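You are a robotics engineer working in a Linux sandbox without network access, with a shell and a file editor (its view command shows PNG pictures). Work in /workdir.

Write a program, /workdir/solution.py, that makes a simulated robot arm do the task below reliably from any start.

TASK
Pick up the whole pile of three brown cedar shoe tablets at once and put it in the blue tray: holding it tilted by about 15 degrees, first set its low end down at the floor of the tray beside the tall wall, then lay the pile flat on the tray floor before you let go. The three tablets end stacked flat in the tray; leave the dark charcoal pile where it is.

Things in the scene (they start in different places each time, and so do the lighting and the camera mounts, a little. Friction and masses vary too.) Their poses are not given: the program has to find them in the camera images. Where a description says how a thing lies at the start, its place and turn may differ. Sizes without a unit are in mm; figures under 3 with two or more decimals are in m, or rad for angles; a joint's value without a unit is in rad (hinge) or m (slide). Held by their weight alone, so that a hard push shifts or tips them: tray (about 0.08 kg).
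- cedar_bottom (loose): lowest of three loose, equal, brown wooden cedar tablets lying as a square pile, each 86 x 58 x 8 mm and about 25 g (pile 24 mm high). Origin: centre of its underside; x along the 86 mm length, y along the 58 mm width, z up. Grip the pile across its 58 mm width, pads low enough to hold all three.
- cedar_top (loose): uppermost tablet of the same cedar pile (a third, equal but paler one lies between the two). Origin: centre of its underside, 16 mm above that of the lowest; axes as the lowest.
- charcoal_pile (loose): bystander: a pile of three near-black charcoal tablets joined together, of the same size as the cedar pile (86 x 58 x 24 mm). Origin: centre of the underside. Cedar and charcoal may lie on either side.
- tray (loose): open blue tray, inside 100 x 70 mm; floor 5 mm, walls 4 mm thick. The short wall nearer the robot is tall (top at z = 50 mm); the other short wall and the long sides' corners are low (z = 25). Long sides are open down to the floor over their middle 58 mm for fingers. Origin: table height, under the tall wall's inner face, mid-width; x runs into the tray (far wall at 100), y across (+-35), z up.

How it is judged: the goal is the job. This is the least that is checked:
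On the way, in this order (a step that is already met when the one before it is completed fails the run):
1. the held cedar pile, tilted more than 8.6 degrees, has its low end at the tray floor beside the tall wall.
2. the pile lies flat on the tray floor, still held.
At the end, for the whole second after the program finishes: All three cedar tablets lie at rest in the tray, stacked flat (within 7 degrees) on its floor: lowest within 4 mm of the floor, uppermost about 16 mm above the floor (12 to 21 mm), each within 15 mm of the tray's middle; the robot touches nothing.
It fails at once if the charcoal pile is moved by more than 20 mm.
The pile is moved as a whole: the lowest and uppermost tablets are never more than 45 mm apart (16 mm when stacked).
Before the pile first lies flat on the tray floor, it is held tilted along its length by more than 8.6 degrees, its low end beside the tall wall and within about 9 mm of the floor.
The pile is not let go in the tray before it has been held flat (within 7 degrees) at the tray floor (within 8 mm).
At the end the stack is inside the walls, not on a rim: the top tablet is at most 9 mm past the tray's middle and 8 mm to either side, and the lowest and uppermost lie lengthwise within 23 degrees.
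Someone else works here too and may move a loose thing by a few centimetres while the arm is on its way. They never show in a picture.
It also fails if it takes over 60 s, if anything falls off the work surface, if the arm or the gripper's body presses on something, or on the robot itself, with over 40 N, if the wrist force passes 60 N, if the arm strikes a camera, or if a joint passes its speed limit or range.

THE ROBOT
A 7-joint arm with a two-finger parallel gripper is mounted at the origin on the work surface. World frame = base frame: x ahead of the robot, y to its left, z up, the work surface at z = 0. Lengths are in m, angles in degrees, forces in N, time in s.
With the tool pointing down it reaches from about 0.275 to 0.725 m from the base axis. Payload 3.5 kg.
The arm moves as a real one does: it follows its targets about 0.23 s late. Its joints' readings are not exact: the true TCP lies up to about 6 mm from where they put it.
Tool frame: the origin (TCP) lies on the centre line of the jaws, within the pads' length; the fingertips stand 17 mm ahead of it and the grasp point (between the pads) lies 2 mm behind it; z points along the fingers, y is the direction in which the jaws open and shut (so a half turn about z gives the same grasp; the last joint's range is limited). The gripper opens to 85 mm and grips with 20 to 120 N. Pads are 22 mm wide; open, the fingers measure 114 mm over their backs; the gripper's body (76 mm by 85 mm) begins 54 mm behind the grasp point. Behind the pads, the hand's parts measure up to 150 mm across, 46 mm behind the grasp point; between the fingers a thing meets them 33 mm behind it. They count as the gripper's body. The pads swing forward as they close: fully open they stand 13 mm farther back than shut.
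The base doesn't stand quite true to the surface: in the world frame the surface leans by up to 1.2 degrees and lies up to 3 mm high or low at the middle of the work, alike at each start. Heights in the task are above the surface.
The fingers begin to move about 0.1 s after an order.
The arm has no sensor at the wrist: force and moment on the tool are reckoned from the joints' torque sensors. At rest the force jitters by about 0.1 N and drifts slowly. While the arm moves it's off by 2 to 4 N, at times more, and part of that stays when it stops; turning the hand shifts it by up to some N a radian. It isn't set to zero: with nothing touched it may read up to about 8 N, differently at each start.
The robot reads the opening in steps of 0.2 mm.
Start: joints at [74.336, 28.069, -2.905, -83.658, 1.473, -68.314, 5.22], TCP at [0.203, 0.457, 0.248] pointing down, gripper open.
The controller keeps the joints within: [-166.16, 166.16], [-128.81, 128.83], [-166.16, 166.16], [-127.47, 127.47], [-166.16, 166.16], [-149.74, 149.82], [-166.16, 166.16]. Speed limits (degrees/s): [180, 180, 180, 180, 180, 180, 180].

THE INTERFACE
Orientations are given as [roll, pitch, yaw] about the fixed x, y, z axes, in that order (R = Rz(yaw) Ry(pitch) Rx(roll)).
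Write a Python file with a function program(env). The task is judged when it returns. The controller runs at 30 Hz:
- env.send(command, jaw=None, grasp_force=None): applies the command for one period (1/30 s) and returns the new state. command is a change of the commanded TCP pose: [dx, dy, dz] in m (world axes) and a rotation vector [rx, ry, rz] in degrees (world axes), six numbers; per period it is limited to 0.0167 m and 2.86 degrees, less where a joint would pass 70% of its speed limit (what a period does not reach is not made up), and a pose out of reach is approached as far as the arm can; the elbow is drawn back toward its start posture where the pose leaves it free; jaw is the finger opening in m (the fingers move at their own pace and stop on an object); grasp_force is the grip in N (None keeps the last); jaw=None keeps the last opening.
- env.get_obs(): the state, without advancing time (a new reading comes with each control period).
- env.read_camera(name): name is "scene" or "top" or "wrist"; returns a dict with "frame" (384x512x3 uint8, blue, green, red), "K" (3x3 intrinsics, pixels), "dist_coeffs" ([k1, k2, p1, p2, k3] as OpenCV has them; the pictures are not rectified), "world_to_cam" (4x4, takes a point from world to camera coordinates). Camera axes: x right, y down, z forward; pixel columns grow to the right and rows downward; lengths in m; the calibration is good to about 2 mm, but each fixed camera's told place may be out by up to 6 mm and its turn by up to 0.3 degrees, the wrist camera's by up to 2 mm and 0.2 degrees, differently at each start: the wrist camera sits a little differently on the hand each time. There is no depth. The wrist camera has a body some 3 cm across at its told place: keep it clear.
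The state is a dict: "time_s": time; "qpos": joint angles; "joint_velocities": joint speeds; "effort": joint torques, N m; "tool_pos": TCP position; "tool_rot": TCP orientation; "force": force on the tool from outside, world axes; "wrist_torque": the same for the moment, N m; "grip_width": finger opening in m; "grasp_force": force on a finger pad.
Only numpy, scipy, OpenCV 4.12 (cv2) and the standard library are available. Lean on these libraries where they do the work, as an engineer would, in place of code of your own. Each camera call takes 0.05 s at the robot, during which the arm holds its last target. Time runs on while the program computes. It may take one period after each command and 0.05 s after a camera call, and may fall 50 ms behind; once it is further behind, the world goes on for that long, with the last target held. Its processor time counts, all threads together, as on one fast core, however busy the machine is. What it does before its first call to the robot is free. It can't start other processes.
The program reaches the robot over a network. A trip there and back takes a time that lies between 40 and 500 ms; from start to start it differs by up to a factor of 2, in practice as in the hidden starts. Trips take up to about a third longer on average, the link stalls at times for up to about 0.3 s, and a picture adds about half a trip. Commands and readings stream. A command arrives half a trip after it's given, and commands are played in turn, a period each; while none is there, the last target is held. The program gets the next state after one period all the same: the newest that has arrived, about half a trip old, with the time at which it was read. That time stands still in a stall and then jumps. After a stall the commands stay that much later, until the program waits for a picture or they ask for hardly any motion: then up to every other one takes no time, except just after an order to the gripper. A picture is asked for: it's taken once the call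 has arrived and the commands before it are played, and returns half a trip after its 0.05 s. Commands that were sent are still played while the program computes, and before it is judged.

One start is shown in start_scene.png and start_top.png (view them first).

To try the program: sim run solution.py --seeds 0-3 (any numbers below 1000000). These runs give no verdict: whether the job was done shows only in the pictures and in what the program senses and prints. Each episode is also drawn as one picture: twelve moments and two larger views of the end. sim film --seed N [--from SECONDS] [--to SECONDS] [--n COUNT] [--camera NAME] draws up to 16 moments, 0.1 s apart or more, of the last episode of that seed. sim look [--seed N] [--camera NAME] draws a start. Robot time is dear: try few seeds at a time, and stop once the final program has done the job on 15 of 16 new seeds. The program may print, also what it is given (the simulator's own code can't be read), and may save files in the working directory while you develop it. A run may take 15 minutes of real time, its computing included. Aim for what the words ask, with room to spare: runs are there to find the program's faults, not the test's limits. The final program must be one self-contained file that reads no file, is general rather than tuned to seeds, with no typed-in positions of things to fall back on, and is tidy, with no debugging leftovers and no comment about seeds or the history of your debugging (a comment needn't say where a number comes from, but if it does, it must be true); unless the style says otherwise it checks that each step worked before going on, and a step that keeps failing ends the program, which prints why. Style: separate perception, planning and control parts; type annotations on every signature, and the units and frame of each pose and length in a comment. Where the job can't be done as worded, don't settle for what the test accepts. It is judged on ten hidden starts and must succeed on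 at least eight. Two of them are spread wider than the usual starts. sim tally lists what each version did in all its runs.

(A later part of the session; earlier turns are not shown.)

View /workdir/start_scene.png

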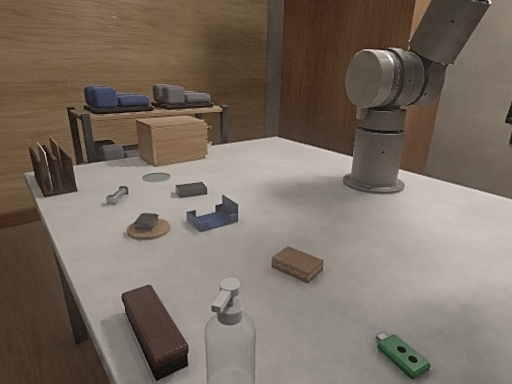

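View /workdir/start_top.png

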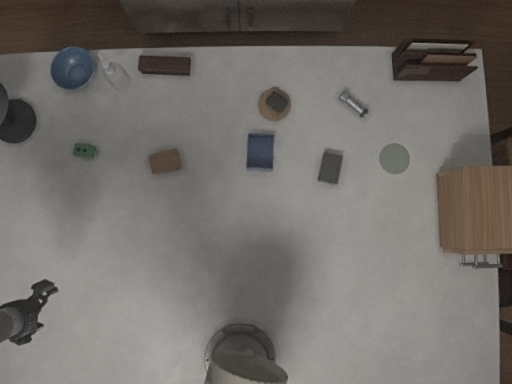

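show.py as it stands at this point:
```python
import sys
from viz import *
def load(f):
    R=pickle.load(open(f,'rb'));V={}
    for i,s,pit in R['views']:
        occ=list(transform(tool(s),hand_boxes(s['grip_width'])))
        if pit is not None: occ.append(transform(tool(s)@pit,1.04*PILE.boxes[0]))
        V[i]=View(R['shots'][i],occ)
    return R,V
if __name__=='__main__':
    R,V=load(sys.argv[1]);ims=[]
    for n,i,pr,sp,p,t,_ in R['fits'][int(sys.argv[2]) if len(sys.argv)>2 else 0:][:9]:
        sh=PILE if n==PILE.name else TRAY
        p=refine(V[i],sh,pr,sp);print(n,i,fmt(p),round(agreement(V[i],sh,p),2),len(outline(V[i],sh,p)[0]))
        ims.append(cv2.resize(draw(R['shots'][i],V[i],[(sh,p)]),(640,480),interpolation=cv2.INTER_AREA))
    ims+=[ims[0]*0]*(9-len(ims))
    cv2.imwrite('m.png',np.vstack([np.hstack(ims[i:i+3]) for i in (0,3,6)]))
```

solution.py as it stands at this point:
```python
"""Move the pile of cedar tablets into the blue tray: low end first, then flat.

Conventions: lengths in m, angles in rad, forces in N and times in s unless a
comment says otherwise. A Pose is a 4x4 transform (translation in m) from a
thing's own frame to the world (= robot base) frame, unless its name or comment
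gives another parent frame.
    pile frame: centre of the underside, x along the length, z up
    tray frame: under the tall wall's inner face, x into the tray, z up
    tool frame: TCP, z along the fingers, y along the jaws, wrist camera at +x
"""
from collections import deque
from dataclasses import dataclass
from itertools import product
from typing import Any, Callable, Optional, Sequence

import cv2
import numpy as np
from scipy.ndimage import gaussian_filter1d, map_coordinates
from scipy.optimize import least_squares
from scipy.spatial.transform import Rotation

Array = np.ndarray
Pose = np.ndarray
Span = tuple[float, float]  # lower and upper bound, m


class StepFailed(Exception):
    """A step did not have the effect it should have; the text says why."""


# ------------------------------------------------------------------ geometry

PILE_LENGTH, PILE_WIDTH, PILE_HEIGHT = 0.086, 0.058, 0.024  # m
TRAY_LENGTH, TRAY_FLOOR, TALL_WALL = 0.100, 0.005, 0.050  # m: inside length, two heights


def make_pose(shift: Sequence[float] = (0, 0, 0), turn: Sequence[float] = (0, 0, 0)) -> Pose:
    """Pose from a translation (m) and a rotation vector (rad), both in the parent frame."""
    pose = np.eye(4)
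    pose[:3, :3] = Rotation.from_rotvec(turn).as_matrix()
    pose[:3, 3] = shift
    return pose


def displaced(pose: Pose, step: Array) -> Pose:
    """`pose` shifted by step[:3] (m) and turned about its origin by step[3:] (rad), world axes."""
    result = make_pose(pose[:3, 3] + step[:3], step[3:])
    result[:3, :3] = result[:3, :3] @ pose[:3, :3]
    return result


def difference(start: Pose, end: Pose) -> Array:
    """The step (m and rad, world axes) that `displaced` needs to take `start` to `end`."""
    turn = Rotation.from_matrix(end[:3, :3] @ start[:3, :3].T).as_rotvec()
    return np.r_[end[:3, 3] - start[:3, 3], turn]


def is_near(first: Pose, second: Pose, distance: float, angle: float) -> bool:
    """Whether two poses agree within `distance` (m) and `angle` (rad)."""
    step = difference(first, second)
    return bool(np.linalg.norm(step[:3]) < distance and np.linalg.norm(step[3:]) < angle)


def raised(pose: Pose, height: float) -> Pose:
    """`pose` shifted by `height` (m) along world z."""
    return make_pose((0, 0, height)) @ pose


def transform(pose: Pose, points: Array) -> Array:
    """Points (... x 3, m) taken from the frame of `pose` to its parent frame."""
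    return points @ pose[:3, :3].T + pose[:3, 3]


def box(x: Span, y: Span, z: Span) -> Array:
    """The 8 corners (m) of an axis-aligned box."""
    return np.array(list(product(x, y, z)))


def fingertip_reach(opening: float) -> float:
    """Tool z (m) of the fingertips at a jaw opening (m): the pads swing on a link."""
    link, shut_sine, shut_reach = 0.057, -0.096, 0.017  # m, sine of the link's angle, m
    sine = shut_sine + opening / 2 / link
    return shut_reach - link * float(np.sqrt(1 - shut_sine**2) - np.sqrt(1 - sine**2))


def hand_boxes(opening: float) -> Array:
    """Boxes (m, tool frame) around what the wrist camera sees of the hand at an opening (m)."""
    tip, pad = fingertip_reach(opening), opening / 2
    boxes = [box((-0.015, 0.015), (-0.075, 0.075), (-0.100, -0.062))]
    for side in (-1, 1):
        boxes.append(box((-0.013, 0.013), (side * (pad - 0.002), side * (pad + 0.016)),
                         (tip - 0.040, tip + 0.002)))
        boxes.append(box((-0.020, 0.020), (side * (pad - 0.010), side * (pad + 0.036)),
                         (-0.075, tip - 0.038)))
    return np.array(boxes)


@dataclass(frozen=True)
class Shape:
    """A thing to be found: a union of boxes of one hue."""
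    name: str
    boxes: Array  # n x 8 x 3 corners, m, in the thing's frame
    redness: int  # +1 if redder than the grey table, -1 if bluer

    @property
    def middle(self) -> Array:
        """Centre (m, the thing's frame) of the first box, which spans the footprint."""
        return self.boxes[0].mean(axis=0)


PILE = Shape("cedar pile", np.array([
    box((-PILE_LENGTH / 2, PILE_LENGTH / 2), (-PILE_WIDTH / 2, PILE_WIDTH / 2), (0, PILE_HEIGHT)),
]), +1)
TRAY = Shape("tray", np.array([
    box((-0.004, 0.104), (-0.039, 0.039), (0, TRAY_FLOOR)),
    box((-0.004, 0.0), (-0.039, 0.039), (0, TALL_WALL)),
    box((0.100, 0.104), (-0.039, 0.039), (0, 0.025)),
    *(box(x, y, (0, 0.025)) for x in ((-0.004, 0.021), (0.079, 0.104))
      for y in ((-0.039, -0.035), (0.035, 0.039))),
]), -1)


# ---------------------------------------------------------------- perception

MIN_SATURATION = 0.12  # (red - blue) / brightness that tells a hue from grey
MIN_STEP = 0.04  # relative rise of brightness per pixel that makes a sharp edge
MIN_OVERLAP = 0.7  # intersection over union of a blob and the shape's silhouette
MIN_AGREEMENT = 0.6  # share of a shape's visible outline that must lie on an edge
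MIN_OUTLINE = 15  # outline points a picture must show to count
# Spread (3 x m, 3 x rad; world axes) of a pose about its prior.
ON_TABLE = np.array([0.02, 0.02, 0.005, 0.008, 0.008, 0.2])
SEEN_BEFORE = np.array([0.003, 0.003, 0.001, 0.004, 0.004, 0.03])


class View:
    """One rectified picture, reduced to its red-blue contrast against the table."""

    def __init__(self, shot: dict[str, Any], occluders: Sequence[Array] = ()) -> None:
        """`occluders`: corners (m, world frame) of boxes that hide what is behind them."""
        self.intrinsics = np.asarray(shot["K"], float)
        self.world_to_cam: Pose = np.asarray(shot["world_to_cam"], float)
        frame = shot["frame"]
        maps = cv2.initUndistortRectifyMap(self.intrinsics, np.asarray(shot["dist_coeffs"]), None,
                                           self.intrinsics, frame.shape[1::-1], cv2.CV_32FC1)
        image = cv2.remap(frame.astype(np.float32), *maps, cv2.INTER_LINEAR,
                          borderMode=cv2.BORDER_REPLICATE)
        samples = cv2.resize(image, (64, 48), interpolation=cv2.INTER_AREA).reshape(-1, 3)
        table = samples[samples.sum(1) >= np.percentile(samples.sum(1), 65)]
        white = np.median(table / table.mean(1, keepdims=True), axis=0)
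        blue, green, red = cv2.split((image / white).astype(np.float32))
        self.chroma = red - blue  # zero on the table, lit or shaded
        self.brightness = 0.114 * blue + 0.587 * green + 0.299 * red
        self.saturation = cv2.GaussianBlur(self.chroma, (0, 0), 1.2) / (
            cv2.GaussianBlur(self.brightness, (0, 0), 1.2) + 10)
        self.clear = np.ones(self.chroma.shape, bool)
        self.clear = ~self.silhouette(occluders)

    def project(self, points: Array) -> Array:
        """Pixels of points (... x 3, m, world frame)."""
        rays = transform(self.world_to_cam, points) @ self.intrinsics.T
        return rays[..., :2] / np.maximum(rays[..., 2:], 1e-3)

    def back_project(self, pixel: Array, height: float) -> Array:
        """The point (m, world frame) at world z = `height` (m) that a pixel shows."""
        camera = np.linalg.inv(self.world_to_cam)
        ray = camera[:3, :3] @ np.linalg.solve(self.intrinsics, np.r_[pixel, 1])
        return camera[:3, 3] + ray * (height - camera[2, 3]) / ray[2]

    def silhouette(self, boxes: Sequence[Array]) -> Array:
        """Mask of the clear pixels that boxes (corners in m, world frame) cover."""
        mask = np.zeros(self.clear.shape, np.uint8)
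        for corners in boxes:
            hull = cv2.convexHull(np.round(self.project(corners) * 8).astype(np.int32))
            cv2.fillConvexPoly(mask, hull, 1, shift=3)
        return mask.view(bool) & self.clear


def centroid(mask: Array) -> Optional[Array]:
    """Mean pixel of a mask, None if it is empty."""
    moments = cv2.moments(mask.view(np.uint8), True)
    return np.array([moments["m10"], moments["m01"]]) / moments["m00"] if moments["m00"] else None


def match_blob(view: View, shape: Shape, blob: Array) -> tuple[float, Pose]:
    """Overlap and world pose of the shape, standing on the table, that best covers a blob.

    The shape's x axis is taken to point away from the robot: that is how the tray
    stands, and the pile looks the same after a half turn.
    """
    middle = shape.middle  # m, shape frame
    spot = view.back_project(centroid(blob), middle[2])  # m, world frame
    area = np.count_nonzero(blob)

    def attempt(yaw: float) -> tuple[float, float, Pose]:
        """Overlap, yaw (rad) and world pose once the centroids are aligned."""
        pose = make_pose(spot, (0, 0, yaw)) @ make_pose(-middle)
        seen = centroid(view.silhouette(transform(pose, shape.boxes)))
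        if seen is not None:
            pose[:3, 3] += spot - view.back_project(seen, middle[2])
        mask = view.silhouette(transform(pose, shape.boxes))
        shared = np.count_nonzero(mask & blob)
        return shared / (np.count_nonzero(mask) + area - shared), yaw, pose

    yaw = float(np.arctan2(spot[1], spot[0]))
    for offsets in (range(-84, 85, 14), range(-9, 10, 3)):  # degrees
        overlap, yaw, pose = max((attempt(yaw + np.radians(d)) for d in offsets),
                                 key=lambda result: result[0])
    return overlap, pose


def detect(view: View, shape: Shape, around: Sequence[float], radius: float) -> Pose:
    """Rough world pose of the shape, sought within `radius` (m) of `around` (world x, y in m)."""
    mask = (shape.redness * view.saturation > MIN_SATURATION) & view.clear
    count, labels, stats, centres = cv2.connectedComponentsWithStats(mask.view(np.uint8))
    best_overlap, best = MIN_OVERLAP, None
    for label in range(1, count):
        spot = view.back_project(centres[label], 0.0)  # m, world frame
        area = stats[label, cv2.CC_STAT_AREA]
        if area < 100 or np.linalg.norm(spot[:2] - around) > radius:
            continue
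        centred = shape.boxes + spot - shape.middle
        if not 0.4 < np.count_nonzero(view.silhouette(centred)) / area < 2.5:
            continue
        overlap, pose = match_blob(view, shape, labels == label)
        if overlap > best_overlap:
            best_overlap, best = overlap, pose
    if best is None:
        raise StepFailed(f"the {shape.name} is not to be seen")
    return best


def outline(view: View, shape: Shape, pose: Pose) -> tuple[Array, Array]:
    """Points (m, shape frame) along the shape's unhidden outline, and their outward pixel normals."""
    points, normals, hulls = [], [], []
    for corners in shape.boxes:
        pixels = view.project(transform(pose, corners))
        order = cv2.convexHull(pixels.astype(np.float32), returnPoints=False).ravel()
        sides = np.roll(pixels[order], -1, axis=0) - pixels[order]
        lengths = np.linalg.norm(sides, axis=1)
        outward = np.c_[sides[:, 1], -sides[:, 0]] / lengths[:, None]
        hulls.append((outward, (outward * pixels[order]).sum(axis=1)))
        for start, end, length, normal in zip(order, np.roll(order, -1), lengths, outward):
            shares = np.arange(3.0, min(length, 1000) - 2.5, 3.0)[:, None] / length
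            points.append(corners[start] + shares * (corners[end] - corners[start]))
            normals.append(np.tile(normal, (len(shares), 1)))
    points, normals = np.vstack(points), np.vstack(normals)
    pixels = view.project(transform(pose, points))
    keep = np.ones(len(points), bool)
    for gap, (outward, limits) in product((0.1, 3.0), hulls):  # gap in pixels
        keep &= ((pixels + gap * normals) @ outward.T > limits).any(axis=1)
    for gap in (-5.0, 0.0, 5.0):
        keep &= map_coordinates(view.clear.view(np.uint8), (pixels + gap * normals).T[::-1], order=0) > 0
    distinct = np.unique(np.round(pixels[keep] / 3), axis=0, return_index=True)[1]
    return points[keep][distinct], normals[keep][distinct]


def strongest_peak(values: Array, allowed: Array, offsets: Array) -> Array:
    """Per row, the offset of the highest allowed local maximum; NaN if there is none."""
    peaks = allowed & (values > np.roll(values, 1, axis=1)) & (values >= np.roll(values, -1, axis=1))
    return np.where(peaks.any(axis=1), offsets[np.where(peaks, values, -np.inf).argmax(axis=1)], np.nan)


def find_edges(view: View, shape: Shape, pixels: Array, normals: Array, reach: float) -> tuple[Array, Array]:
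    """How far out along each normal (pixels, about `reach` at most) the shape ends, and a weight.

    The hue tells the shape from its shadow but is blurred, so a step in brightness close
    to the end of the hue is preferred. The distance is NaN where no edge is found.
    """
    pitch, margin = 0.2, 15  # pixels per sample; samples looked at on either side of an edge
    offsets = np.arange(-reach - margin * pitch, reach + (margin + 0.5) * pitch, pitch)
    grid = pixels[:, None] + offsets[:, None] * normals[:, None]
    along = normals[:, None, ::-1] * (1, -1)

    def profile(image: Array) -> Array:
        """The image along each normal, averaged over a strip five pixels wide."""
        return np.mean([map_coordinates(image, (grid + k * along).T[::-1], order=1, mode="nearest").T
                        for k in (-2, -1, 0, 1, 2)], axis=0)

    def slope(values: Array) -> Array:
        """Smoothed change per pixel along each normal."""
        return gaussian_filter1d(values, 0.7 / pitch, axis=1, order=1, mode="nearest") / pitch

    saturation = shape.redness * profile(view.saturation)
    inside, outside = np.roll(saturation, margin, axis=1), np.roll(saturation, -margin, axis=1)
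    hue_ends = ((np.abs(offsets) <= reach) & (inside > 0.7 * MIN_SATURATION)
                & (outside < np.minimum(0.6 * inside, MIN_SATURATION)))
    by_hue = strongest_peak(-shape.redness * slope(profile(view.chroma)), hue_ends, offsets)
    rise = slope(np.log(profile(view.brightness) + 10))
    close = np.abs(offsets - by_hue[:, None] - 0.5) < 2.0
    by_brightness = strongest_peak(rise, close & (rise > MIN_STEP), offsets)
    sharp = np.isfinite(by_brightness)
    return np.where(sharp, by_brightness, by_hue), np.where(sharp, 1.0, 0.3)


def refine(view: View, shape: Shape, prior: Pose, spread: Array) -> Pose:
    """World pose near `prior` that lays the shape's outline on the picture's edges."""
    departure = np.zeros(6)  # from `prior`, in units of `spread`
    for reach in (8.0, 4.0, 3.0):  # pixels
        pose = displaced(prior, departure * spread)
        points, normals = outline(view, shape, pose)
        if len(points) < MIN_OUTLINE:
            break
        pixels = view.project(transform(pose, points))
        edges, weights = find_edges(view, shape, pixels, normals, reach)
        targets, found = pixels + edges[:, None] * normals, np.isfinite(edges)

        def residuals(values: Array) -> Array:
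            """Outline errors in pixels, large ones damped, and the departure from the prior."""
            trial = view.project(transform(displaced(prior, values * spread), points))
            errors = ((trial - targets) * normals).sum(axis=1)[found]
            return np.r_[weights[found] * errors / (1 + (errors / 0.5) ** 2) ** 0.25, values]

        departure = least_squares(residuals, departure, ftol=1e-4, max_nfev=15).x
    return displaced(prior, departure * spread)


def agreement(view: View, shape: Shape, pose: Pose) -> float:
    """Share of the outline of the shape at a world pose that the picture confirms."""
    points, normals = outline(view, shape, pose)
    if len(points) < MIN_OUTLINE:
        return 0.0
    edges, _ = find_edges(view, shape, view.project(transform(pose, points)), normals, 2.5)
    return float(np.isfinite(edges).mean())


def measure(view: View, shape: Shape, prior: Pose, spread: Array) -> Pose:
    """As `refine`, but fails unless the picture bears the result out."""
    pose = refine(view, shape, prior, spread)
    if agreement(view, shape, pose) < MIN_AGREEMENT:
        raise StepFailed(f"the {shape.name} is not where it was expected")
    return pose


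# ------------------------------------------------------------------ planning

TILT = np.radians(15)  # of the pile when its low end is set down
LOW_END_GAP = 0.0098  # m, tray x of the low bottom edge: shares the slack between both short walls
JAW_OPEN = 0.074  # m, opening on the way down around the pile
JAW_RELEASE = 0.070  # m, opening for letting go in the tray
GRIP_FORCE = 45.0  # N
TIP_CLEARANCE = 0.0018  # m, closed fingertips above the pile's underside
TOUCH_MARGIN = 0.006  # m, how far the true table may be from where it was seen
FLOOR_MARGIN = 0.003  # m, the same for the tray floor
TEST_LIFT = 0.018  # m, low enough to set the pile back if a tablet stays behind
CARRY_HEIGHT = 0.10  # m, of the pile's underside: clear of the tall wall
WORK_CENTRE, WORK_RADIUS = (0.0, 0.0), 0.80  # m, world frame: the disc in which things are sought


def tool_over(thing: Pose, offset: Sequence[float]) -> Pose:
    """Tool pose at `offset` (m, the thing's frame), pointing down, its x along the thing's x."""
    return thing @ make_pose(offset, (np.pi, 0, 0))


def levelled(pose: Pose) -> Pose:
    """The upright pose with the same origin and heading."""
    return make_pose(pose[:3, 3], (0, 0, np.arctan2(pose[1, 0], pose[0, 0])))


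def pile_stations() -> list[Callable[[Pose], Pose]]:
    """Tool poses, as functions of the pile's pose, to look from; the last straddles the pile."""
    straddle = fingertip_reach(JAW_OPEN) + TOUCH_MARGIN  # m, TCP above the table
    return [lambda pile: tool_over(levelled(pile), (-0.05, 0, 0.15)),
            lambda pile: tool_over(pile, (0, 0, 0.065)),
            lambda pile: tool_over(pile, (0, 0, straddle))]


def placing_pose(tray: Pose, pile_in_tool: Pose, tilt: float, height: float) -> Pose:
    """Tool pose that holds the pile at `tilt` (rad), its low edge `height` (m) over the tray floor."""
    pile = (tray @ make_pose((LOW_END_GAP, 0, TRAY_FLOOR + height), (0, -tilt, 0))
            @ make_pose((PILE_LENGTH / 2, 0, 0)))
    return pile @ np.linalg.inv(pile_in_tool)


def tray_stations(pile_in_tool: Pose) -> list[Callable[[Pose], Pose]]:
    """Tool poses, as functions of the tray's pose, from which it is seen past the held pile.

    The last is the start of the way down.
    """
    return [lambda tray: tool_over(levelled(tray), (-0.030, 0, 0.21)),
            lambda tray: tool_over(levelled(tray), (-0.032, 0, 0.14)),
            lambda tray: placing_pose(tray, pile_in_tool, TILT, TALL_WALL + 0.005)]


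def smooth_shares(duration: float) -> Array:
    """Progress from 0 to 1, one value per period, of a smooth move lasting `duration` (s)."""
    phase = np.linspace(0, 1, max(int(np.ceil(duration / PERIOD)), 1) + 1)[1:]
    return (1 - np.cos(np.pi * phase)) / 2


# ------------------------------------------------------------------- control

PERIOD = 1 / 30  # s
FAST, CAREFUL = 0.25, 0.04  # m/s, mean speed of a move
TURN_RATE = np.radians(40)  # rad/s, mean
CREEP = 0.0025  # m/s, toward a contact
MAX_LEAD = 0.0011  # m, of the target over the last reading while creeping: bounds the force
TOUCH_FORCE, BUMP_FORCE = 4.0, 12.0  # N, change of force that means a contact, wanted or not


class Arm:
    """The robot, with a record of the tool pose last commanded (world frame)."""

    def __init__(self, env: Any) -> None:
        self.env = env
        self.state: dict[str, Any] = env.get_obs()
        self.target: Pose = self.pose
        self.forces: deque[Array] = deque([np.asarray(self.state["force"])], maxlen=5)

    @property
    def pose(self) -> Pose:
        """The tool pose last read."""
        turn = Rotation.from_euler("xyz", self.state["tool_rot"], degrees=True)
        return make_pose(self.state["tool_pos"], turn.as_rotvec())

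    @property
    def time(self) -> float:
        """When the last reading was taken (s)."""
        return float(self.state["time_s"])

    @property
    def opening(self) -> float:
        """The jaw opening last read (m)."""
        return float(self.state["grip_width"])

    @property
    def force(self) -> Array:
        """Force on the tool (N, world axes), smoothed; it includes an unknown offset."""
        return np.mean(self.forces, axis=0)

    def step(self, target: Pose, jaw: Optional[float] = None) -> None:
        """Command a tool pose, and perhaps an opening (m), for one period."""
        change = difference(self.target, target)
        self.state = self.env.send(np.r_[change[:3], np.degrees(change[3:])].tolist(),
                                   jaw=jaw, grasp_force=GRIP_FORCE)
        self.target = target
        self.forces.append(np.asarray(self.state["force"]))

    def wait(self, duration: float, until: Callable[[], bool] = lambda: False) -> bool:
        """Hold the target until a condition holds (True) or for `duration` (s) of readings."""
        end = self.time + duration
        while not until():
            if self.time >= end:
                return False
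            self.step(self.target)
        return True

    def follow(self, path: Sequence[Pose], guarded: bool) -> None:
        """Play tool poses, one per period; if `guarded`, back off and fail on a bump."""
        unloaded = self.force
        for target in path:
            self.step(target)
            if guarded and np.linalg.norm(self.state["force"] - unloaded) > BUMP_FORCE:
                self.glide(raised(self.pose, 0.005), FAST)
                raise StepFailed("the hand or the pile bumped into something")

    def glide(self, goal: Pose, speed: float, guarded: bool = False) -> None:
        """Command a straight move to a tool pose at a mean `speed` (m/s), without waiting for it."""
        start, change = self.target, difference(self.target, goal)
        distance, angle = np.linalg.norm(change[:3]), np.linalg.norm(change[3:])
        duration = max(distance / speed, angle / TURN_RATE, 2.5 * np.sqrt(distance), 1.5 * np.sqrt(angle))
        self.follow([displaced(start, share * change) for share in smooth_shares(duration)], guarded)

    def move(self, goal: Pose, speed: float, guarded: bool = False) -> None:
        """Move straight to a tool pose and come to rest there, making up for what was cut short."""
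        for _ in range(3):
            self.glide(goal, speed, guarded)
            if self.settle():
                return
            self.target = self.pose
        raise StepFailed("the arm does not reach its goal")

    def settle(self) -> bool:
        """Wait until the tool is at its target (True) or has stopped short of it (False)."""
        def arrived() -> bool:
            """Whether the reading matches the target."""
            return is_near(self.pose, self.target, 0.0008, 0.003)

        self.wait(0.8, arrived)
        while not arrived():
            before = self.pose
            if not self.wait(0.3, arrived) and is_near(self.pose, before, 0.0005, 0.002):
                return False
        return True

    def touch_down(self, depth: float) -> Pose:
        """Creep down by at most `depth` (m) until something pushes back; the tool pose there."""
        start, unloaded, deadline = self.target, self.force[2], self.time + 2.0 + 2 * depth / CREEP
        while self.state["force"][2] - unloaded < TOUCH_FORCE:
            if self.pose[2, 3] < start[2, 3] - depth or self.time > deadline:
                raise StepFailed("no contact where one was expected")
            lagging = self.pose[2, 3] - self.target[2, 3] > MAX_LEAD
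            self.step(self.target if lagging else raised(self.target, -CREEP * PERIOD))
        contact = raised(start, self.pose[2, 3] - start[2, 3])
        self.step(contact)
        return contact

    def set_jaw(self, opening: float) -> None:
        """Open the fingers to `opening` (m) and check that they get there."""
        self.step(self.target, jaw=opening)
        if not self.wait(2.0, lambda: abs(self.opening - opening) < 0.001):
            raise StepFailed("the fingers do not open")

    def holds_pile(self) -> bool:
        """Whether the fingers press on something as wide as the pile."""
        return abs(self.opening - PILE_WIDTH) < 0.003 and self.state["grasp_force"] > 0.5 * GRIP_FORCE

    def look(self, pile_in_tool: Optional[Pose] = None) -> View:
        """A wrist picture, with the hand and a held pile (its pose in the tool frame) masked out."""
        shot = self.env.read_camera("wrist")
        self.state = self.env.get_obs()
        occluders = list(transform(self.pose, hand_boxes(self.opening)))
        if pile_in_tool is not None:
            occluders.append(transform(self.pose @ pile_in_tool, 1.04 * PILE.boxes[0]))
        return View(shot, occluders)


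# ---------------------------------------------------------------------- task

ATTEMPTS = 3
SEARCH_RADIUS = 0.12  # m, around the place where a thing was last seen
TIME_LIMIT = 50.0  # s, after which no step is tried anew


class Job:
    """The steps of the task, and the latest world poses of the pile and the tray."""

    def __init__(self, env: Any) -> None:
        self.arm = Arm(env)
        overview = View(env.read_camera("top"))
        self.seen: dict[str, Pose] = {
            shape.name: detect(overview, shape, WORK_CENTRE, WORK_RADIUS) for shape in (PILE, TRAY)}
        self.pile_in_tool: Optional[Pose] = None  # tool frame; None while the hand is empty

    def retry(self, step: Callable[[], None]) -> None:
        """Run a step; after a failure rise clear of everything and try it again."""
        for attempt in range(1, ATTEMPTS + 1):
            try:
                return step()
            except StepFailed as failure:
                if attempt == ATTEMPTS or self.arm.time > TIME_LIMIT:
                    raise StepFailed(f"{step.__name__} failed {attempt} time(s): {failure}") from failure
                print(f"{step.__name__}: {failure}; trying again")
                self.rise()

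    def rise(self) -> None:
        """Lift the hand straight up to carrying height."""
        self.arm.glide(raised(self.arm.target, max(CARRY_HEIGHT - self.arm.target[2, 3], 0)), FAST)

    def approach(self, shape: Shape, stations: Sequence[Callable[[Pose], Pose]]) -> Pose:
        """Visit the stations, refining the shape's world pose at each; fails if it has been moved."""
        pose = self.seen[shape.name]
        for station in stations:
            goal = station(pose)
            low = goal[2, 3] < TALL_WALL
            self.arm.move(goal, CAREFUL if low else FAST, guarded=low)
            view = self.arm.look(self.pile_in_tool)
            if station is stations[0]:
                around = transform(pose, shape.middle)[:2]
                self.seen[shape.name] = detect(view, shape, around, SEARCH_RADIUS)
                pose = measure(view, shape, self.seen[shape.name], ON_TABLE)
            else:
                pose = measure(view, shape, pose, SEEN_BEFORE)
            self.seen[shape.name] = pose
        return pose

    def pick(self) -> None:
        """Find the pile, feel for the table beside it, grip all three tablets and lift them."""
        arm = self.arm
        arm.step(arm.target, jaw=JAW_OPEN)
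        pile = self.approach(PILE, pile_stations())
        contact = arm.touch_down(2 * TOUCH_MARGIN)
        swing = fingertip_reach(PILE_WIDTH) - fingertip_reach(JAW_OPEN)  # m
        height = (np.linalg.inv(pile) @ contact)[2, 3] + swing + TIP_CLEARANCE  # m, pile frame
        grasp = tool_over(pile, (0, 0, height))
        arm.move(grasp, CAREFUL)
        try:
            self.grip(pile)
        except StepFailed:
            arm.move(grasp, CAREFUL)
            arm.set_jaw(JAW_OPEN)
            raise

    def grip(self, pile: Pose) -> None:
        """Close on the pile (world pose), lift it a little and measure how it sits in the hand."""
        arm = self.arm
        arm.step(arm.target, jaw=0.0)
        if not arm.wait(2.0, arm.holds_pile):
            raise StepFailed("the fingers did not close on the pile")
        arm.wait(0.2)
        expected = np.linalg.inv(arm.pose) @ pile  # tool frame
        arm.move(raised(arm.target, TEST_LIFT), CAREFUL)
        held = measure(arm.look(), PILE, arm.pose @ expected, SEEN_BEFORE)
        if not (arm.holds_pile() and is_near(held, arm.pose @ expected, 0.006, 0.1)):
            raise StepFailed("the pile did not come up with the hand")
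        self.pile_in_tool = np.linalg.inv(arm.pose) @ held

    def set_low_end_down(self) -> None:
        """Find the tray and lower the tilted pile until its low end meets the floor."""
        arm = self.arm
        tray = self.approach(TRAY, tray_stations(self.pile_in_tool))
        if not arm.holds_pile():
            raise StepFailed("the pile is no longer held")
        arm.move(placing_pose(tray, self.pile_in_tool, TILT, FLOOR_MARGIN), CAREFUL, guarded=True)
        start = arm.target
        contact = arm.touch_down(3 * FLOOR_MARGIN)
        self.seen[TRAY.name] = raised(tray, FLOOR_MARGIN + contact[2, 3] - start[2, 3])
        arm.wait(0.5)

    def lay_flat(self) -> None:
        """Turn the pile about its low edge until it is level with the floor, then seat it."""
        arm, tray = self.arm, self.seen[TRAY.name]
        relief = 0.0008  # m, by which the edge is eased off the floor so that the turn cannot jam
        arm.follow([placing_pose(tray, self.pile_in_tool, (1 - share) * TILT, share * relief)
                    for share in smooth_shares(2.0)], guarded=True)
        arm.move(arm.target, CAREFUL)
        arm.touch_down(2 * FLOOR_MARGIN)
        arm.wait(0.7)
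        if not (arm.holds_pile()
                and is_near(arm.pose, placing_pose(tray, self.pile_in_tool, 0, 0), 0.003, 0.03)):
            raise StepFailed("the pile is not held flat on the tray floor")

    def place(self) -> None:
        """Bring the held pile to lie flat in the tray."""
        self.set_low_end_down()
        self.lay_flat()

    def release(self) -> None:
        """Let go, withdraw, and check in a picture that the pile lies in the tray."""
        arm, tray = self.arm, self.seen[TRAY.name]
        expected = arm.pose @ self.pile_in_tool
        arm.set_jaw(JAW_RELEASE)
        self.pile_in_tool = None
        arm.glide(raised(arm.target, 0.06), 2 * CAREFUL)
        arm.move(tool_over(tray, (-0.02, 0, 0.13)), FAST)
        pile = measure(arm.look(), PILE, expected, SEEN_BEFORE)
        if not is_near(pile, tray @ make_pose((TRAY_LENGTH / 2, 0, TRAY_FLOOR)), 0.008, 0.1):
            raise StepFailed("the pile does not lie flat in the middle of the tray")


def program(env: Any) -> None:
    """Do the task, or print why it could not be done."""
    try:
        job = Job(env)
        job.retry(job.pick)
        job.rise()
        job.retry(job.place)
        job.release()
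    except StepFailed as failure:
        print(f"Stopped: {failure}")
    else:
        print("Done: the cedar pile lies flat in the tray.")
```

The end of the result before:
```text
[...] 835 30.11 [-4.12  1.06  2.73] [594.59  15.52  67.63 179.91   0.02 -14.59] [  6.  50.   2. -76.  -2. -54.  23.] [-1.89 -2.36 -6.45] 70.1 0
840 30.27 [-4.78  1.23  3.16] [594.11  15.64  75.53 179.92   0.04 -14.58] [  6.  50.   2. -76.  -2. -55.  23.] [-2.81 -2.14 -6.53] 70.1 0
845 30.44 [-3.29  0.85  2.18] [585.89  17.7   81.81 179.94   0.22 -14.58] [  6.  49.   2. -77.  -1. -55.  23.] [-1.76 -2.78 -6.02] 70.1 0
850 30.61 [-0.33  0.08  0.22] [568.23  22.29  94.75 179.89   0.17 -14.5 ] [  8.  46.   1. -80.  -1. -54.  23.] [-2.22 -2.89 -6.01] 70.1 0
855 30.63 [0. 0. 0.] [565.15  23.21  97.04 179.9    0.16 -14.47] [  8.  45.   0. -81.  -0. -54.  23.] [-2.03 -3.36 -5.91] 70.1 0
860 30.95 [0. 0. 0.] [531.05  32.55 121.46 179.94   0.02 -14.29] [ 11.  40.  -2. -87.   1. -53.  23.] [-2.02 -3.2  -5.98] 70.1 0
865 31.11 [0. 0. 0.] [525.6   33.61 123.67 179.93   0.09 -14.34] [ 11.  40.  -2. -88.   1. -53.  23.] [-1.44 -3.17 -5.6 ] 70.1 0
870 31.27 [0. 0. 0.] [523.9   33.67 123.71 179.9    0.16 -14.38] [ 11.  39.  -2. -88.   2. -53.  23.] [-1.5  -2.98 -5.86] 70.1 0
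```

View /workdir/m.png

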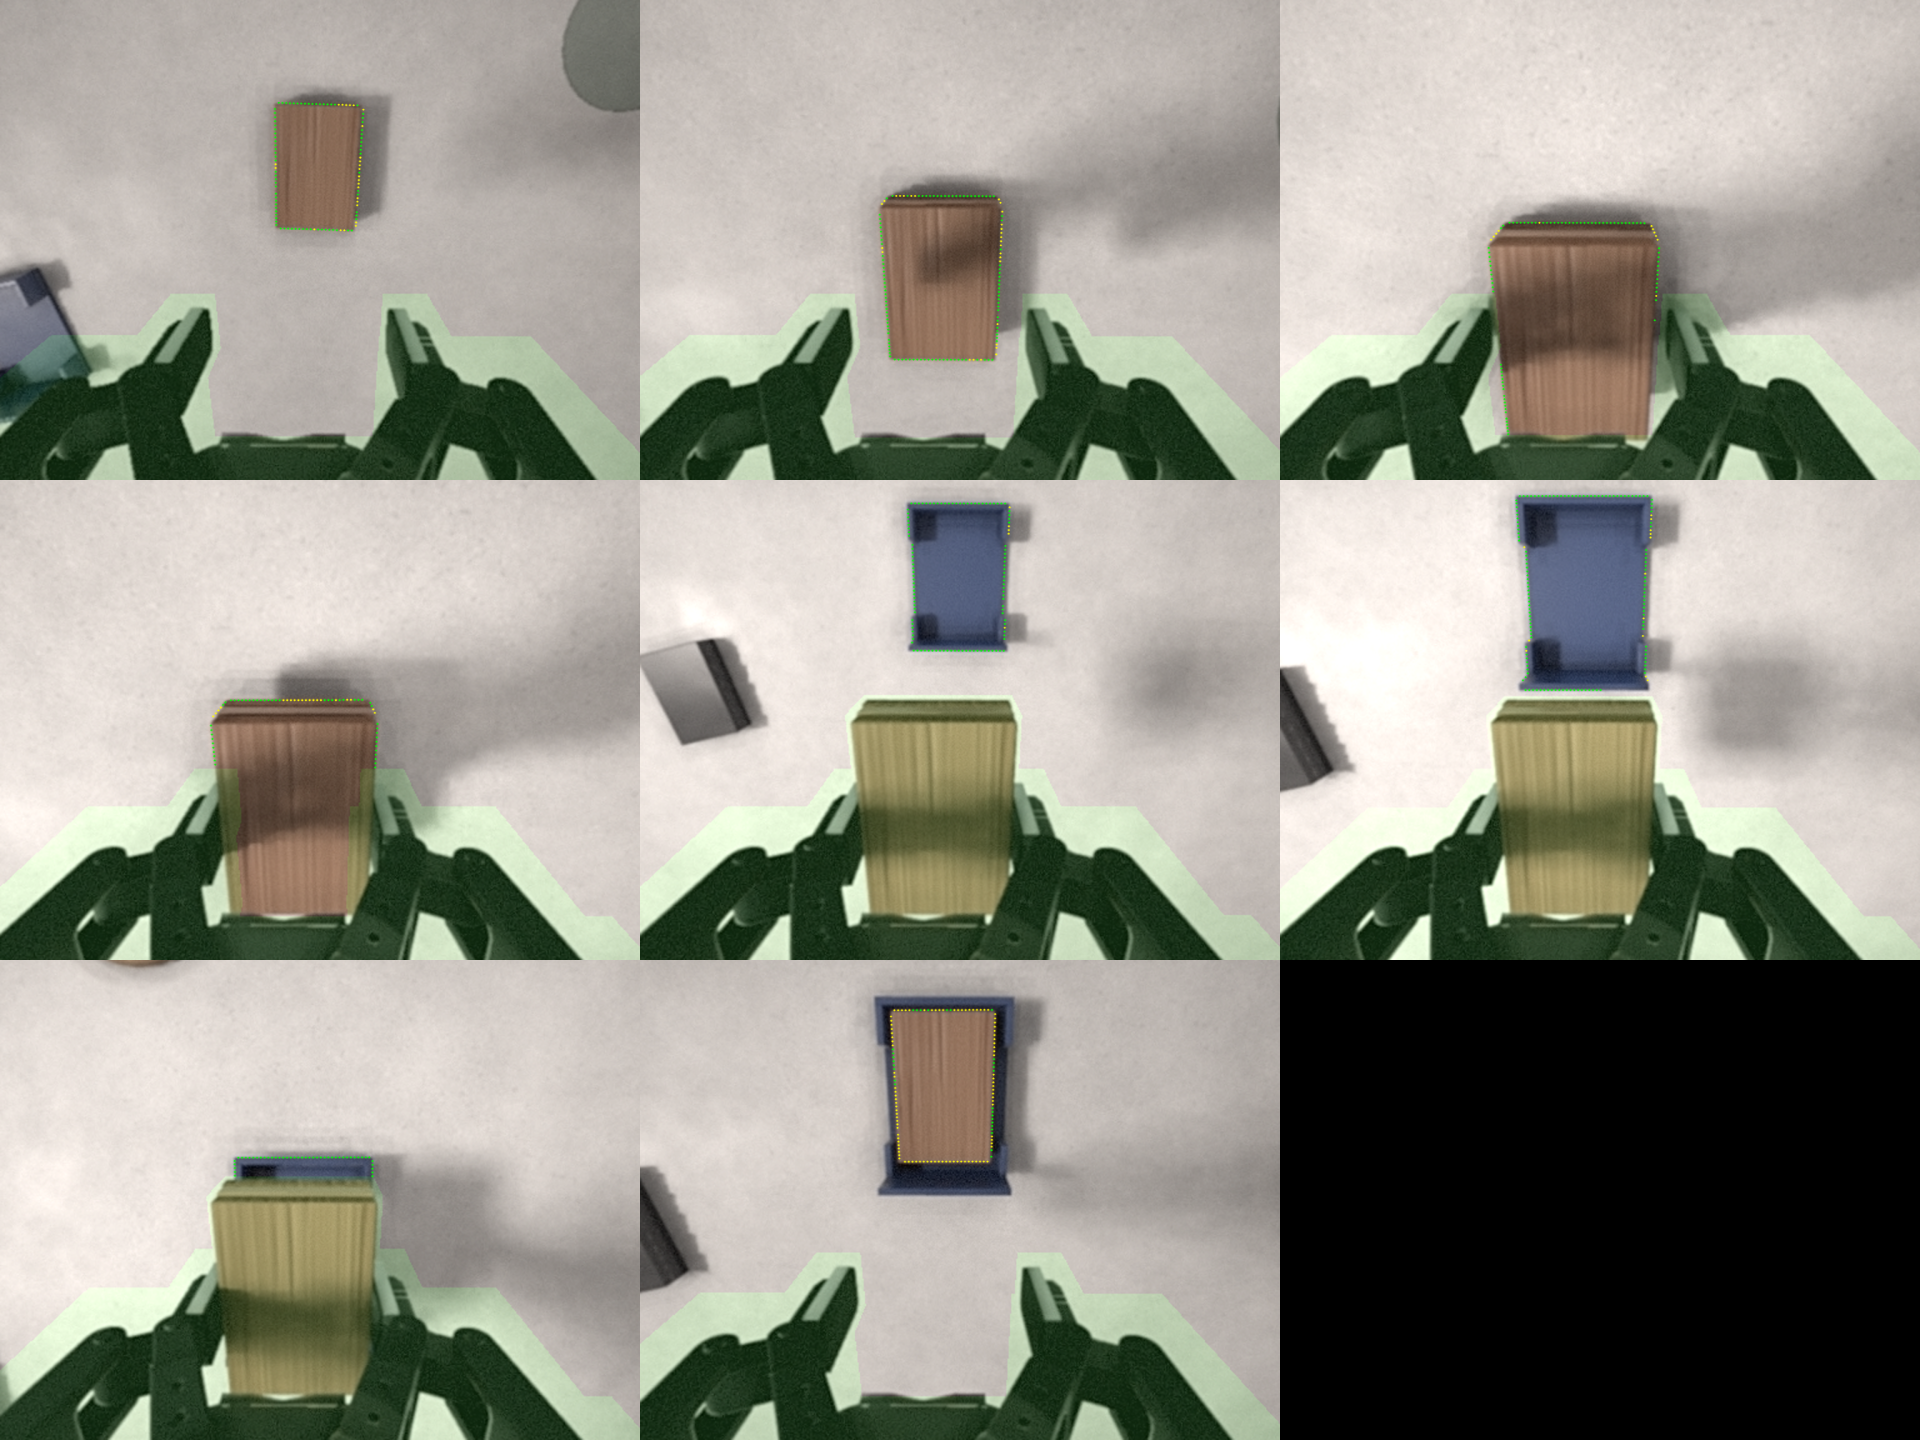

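```bash
cd /workdir; sed -i 's/shut_reach = 0.057, -0.096, 0.017 /shut_reach = 0.057, -0.096, 0.020 /' solution.py; sed -i "s/\['K'\].tobytes()/['frame'].tobytes()/" rec.txt
cat > neg.py <<'E'
from show import *
rng=np.random.default_rng(0)
for f in sys.argv[1:]:
  R,V=load(f)
  for n,i,pr,sp,p,t,_ in R['fits']:
    if sp[0]>.01: continue
    sh=PILE if n==PILE.name else TRAY;ok=rej=0;bad=[]
    for k in range(60):
        a=rng.uniform(0,6.28) if k>=20 else np.arctan2(p[1,0],p[0,0])+k*np.pi/2;r=rng.uniform(.003,.04)
        q=displaced(p,np.array([r*np.cos(a),r*np.sin(a),0,0,0,rng.normal(0,.08)*(k%2)]))
        try:
            m=measure(V[i],sh,q,sp)
            if is_near(m,p,.002,.03): ok+=1
            else: bad.append((round(r*1e3),(difference(m,p)[:3]*1e3).round(1).tolist(),round(agreement(V[i],sh,m),2)))
        except StepFailed: rej+=1
    print(n,i,'tracked',ok,'rejected',rej,'BAD',len(bad),bad[:5])
E
python3 neg.py d/r35782.pkl; cat solution.py rec.txt > dev.py; sim run dev.py --seeds 3-6
```

```text
cedar pile 2 tracked 10 rejected 50 BAD 0 []
cedar pile 3 tracked 7 rejected 52 BAD 1 [(10, [1.1, 0.8, 0.1], 0.68)]
cedar pile 4 tracked 4 rejected 56 BAD 0 []
tray 6 tracked 11 rejected 45 BAD 4 [(12, [-6.0, 1.5, -0.3], 0.65), (9, [6.5, -1.5, -0.6], 0.64), (10, [-5.0, 1.3, -0.4], 0.67), (10, [-5.4, 1.3, -0.3], 0.65)]
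tray 7 tracked 2 rejected 52 BAD 6 [(5, [1.4, 5.3, 0.0], 0.72), (11, [-2.7, -10.3, 0.0], 0.7), (10, [2.4, 9.2, -0.0], 0.6), (14, [-3.4, -13.5, 0.0], 0.62), (9, [-1.8, -7.0, 0.0], 0.73)]
cedar pile 8 tracked 7 rejected 51 BAD 2 [(8, [2.3, -0.7, -0.1], 0.79), (6, [0.4, 1.1, -0.2], 0.65)]
seed 3: ran (35.52 s, 0.41 s of it while the program computed)
  peaks (forces smoothed over 0.04 s; joint_speed as a share of its limit): {'wrist_N': 14.07, 'joint_speed': 0.27}; upsets: ['tray was moved 25 mm at 2.6 s']
  printed:
    Done: the cedar pile lies flat in the tray.
    d/r89931.pkl
    5.7 cedar pile 1.0 [512.3, -204.1, -1.6, -0.0, -0.0, -91.0]
    7.6 cedar pile 1.0 [511.7, -203.9, -1.8, -0.0, -0.0, -91.1]
    9.6 cedar pile 1.0 [511.4, -203.5, -1.7, -0.0, -0.0, -91.1]
    13.6 touch 0 [511.7, -203.9, 8.1, 180.0, -0.0, -91.1]
    16.0 cedar pile 1.0 [511.3, -203.7, 15.4, -0.0, -0.0, -91.2]
    19.8 tray 1.0 [493.3, -35.9, -2.0, 0.0, 0.1, 2.4]
    21.4 tray 1.0 [493.0, -36.2, -1.9, 0.0, 0.1, 2.5]
    23.0 tray 1.0 [492.6, -36.6, -2.1, 0.0, 0.1, 2.5]
    27.1 touch 0 [539.5, -34.7, 29.7, -180.0, -14.9, 2.5]
    30.5 touch 0 [545.3, -34.5, 19.2, -180.0, 0.1, 2.5]
    33.8 cedar pile 0.78 [549.4, -33.6, 2.9, 0.0, 0.1, 2.7]
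seed 4: ran (32.33 s, 0.28 s of it while the program computed)
  peaks (forces smoothed over 0.04 s; joint_speed as a share of its limit): {'wrist_N': 12.36, 'joint_speed': 0.25}
  printed:
    Done: the cedar pile lies flat in the tray.
    d/r48306.pkl
    5.7 cedar pile 0.91 [588.8, -177.5, -4.5, 0.0, -0.0, -88.9]
    7.7 cedar pile 0.85 [589.3, -177.5, -5.4, 0.0, -0.1, -89.2]
    9.5 cedar pile 0.89 [590.4, -177.7, -4.0, 0.0, -0.1, -89.7]
    12.1 touch 0 [589.3, -177.5, 6.8, -180.0, -0.1, -89.2]
    14.3 cedar pile 0.97 [589.5, -176.6, 12.6, 0.0, -0.1, -88.0]
    17.6 tray 1.0 [530.8, -36.4, -5.2, 0.0, -0.1, -14.8]
    19.3 tray 1.0 [530.3, -37.1, -5.7, 0.0, -0.1, -14.6]
    20.8 tray 1.0 [530.3, -37.7, -5.6, 0.0, -0.1, -14.5]
    23.9 touch 0 [576.4, -49.1, 29.4, -179.5, -15.1, -16.3]
    27.6 touch 0 [582.5, -50.6, 18.8, -180.0, -0.1, -16.2]
    30.7 cedar pile 0.9 [585.2, -49.3, 0.8, 0.1, -0.2, -15.1]
seed 5: ran (31.77 s, 0.23 s of it while the program computed)
  peaks (forces smoothed over 0.04 s; joint_speed as a share of its limit): {'wrist_N': 11.31, 'joint_speed': 0.4}
  printed:
    Done: the cedar pile lies flat in the tray.
    d/r55789.pkl
    4.6 cedar pile 1.0 [590.6, 217.9, -3.8, -0.0, 0.0, -50.7]
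    6.4 cedar pile 1.0 [589.8, 218.4, -5.4, -0.0, -0.0, -50.7]
    8.2 cedar pile 0.99 [589.5, 218.7, -6.0, -0.0, -0.1, -50.7]
    11.2 touch 0 [589.8, 218.5, 6.2, 180.0, -0.0, -50.7]
    13.3 cedar pile 0.95 [589.2, 218.7, 10.8, -0.1, -0.0, -50.8]
    16.1 tray 0.99 [564.1, -28.5, -4.7, -0.0, -0.1, -7.8]
    17.6 tray 0.98 [563.7, -28.7, -4.6, -0.1, -0.1, -7.8]
    19.1 tray 1.0 [563.3, -28.7, -5.0, -0.1, -0.1, -7.7]
    23.5 touch 0 [609.2, -34.7, 28.2, 179.9, -15.1, -7.6]
    27.1 touch 0 [615.6, -35.6, 17.4, 179.9, -0.1, -7.6]
    30.2 cedar pile 0.69 [620.6, -35.5, -1.4, -0.1, -0.1, -6.0]
seed 6: ran (32.12 s, 0.33 s of it while the program computed)
  peaks (forces smoothed over 0.04 s; joint_speed as a share of its limit): {'wrist_N': 7.77, 'joint_speed': 0.27}
  printed:
    Done: the cedar pile lies flat in the tray.
    d/r42837.pkl
    4.6 cedar pile 1.0 [675.5, 166.3, -4.6, 0.0, -0.0, 80.2]
    6.6 cedar pile 1.0 [674.8, 165.3, -5.5, 0.1, -0.1, 80.4]
    8.5 cedar pile 1.0 [674.6, 165.0, -4.7, 0.1, -0.1, 80.5]
    11.8 touch 0 [674.8, 165.3, 4.7, -179.9, -0.1, 80.4]
    14.0 cedar pile 1.0 [674.1, 165.2, 12.2, 0.2, -0.0, 80.7]
    17.5 tray 0.99 [516.4, -40.8, -3.6, -0.1, -0.2, -4.5]
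    19.1 tray 1.0 [516.1, -40.9, -3.8, -0.1, -0.2, -4.6]
    20.8 tray 1.0 [514.9, -41.5, -4.0, -0.1, -0.2, -4.5]
    23.6 touch 0 [561.5, -44.8, 29.6, 179.9, -15.2, -4.7]
    27.4 touch 0 [567.2, -45.3, 19.0, 179.9, -0.2, -4.7]
    30.5 cedar pile 0.95 [571.4, -45.6, 3.5, -0.1, -0.2, -4.6]
seed 3 drawn, picture: /workdir/pics/film_8_3.png
seed 4 drawn, picture: /workdir/pics/film_8_4.png
seed 5 drawn, picture: /workdir/pics/film_8_5.png
seed 6 drawn, picture: /workdir/pics/film_8_6.png
4 run
```

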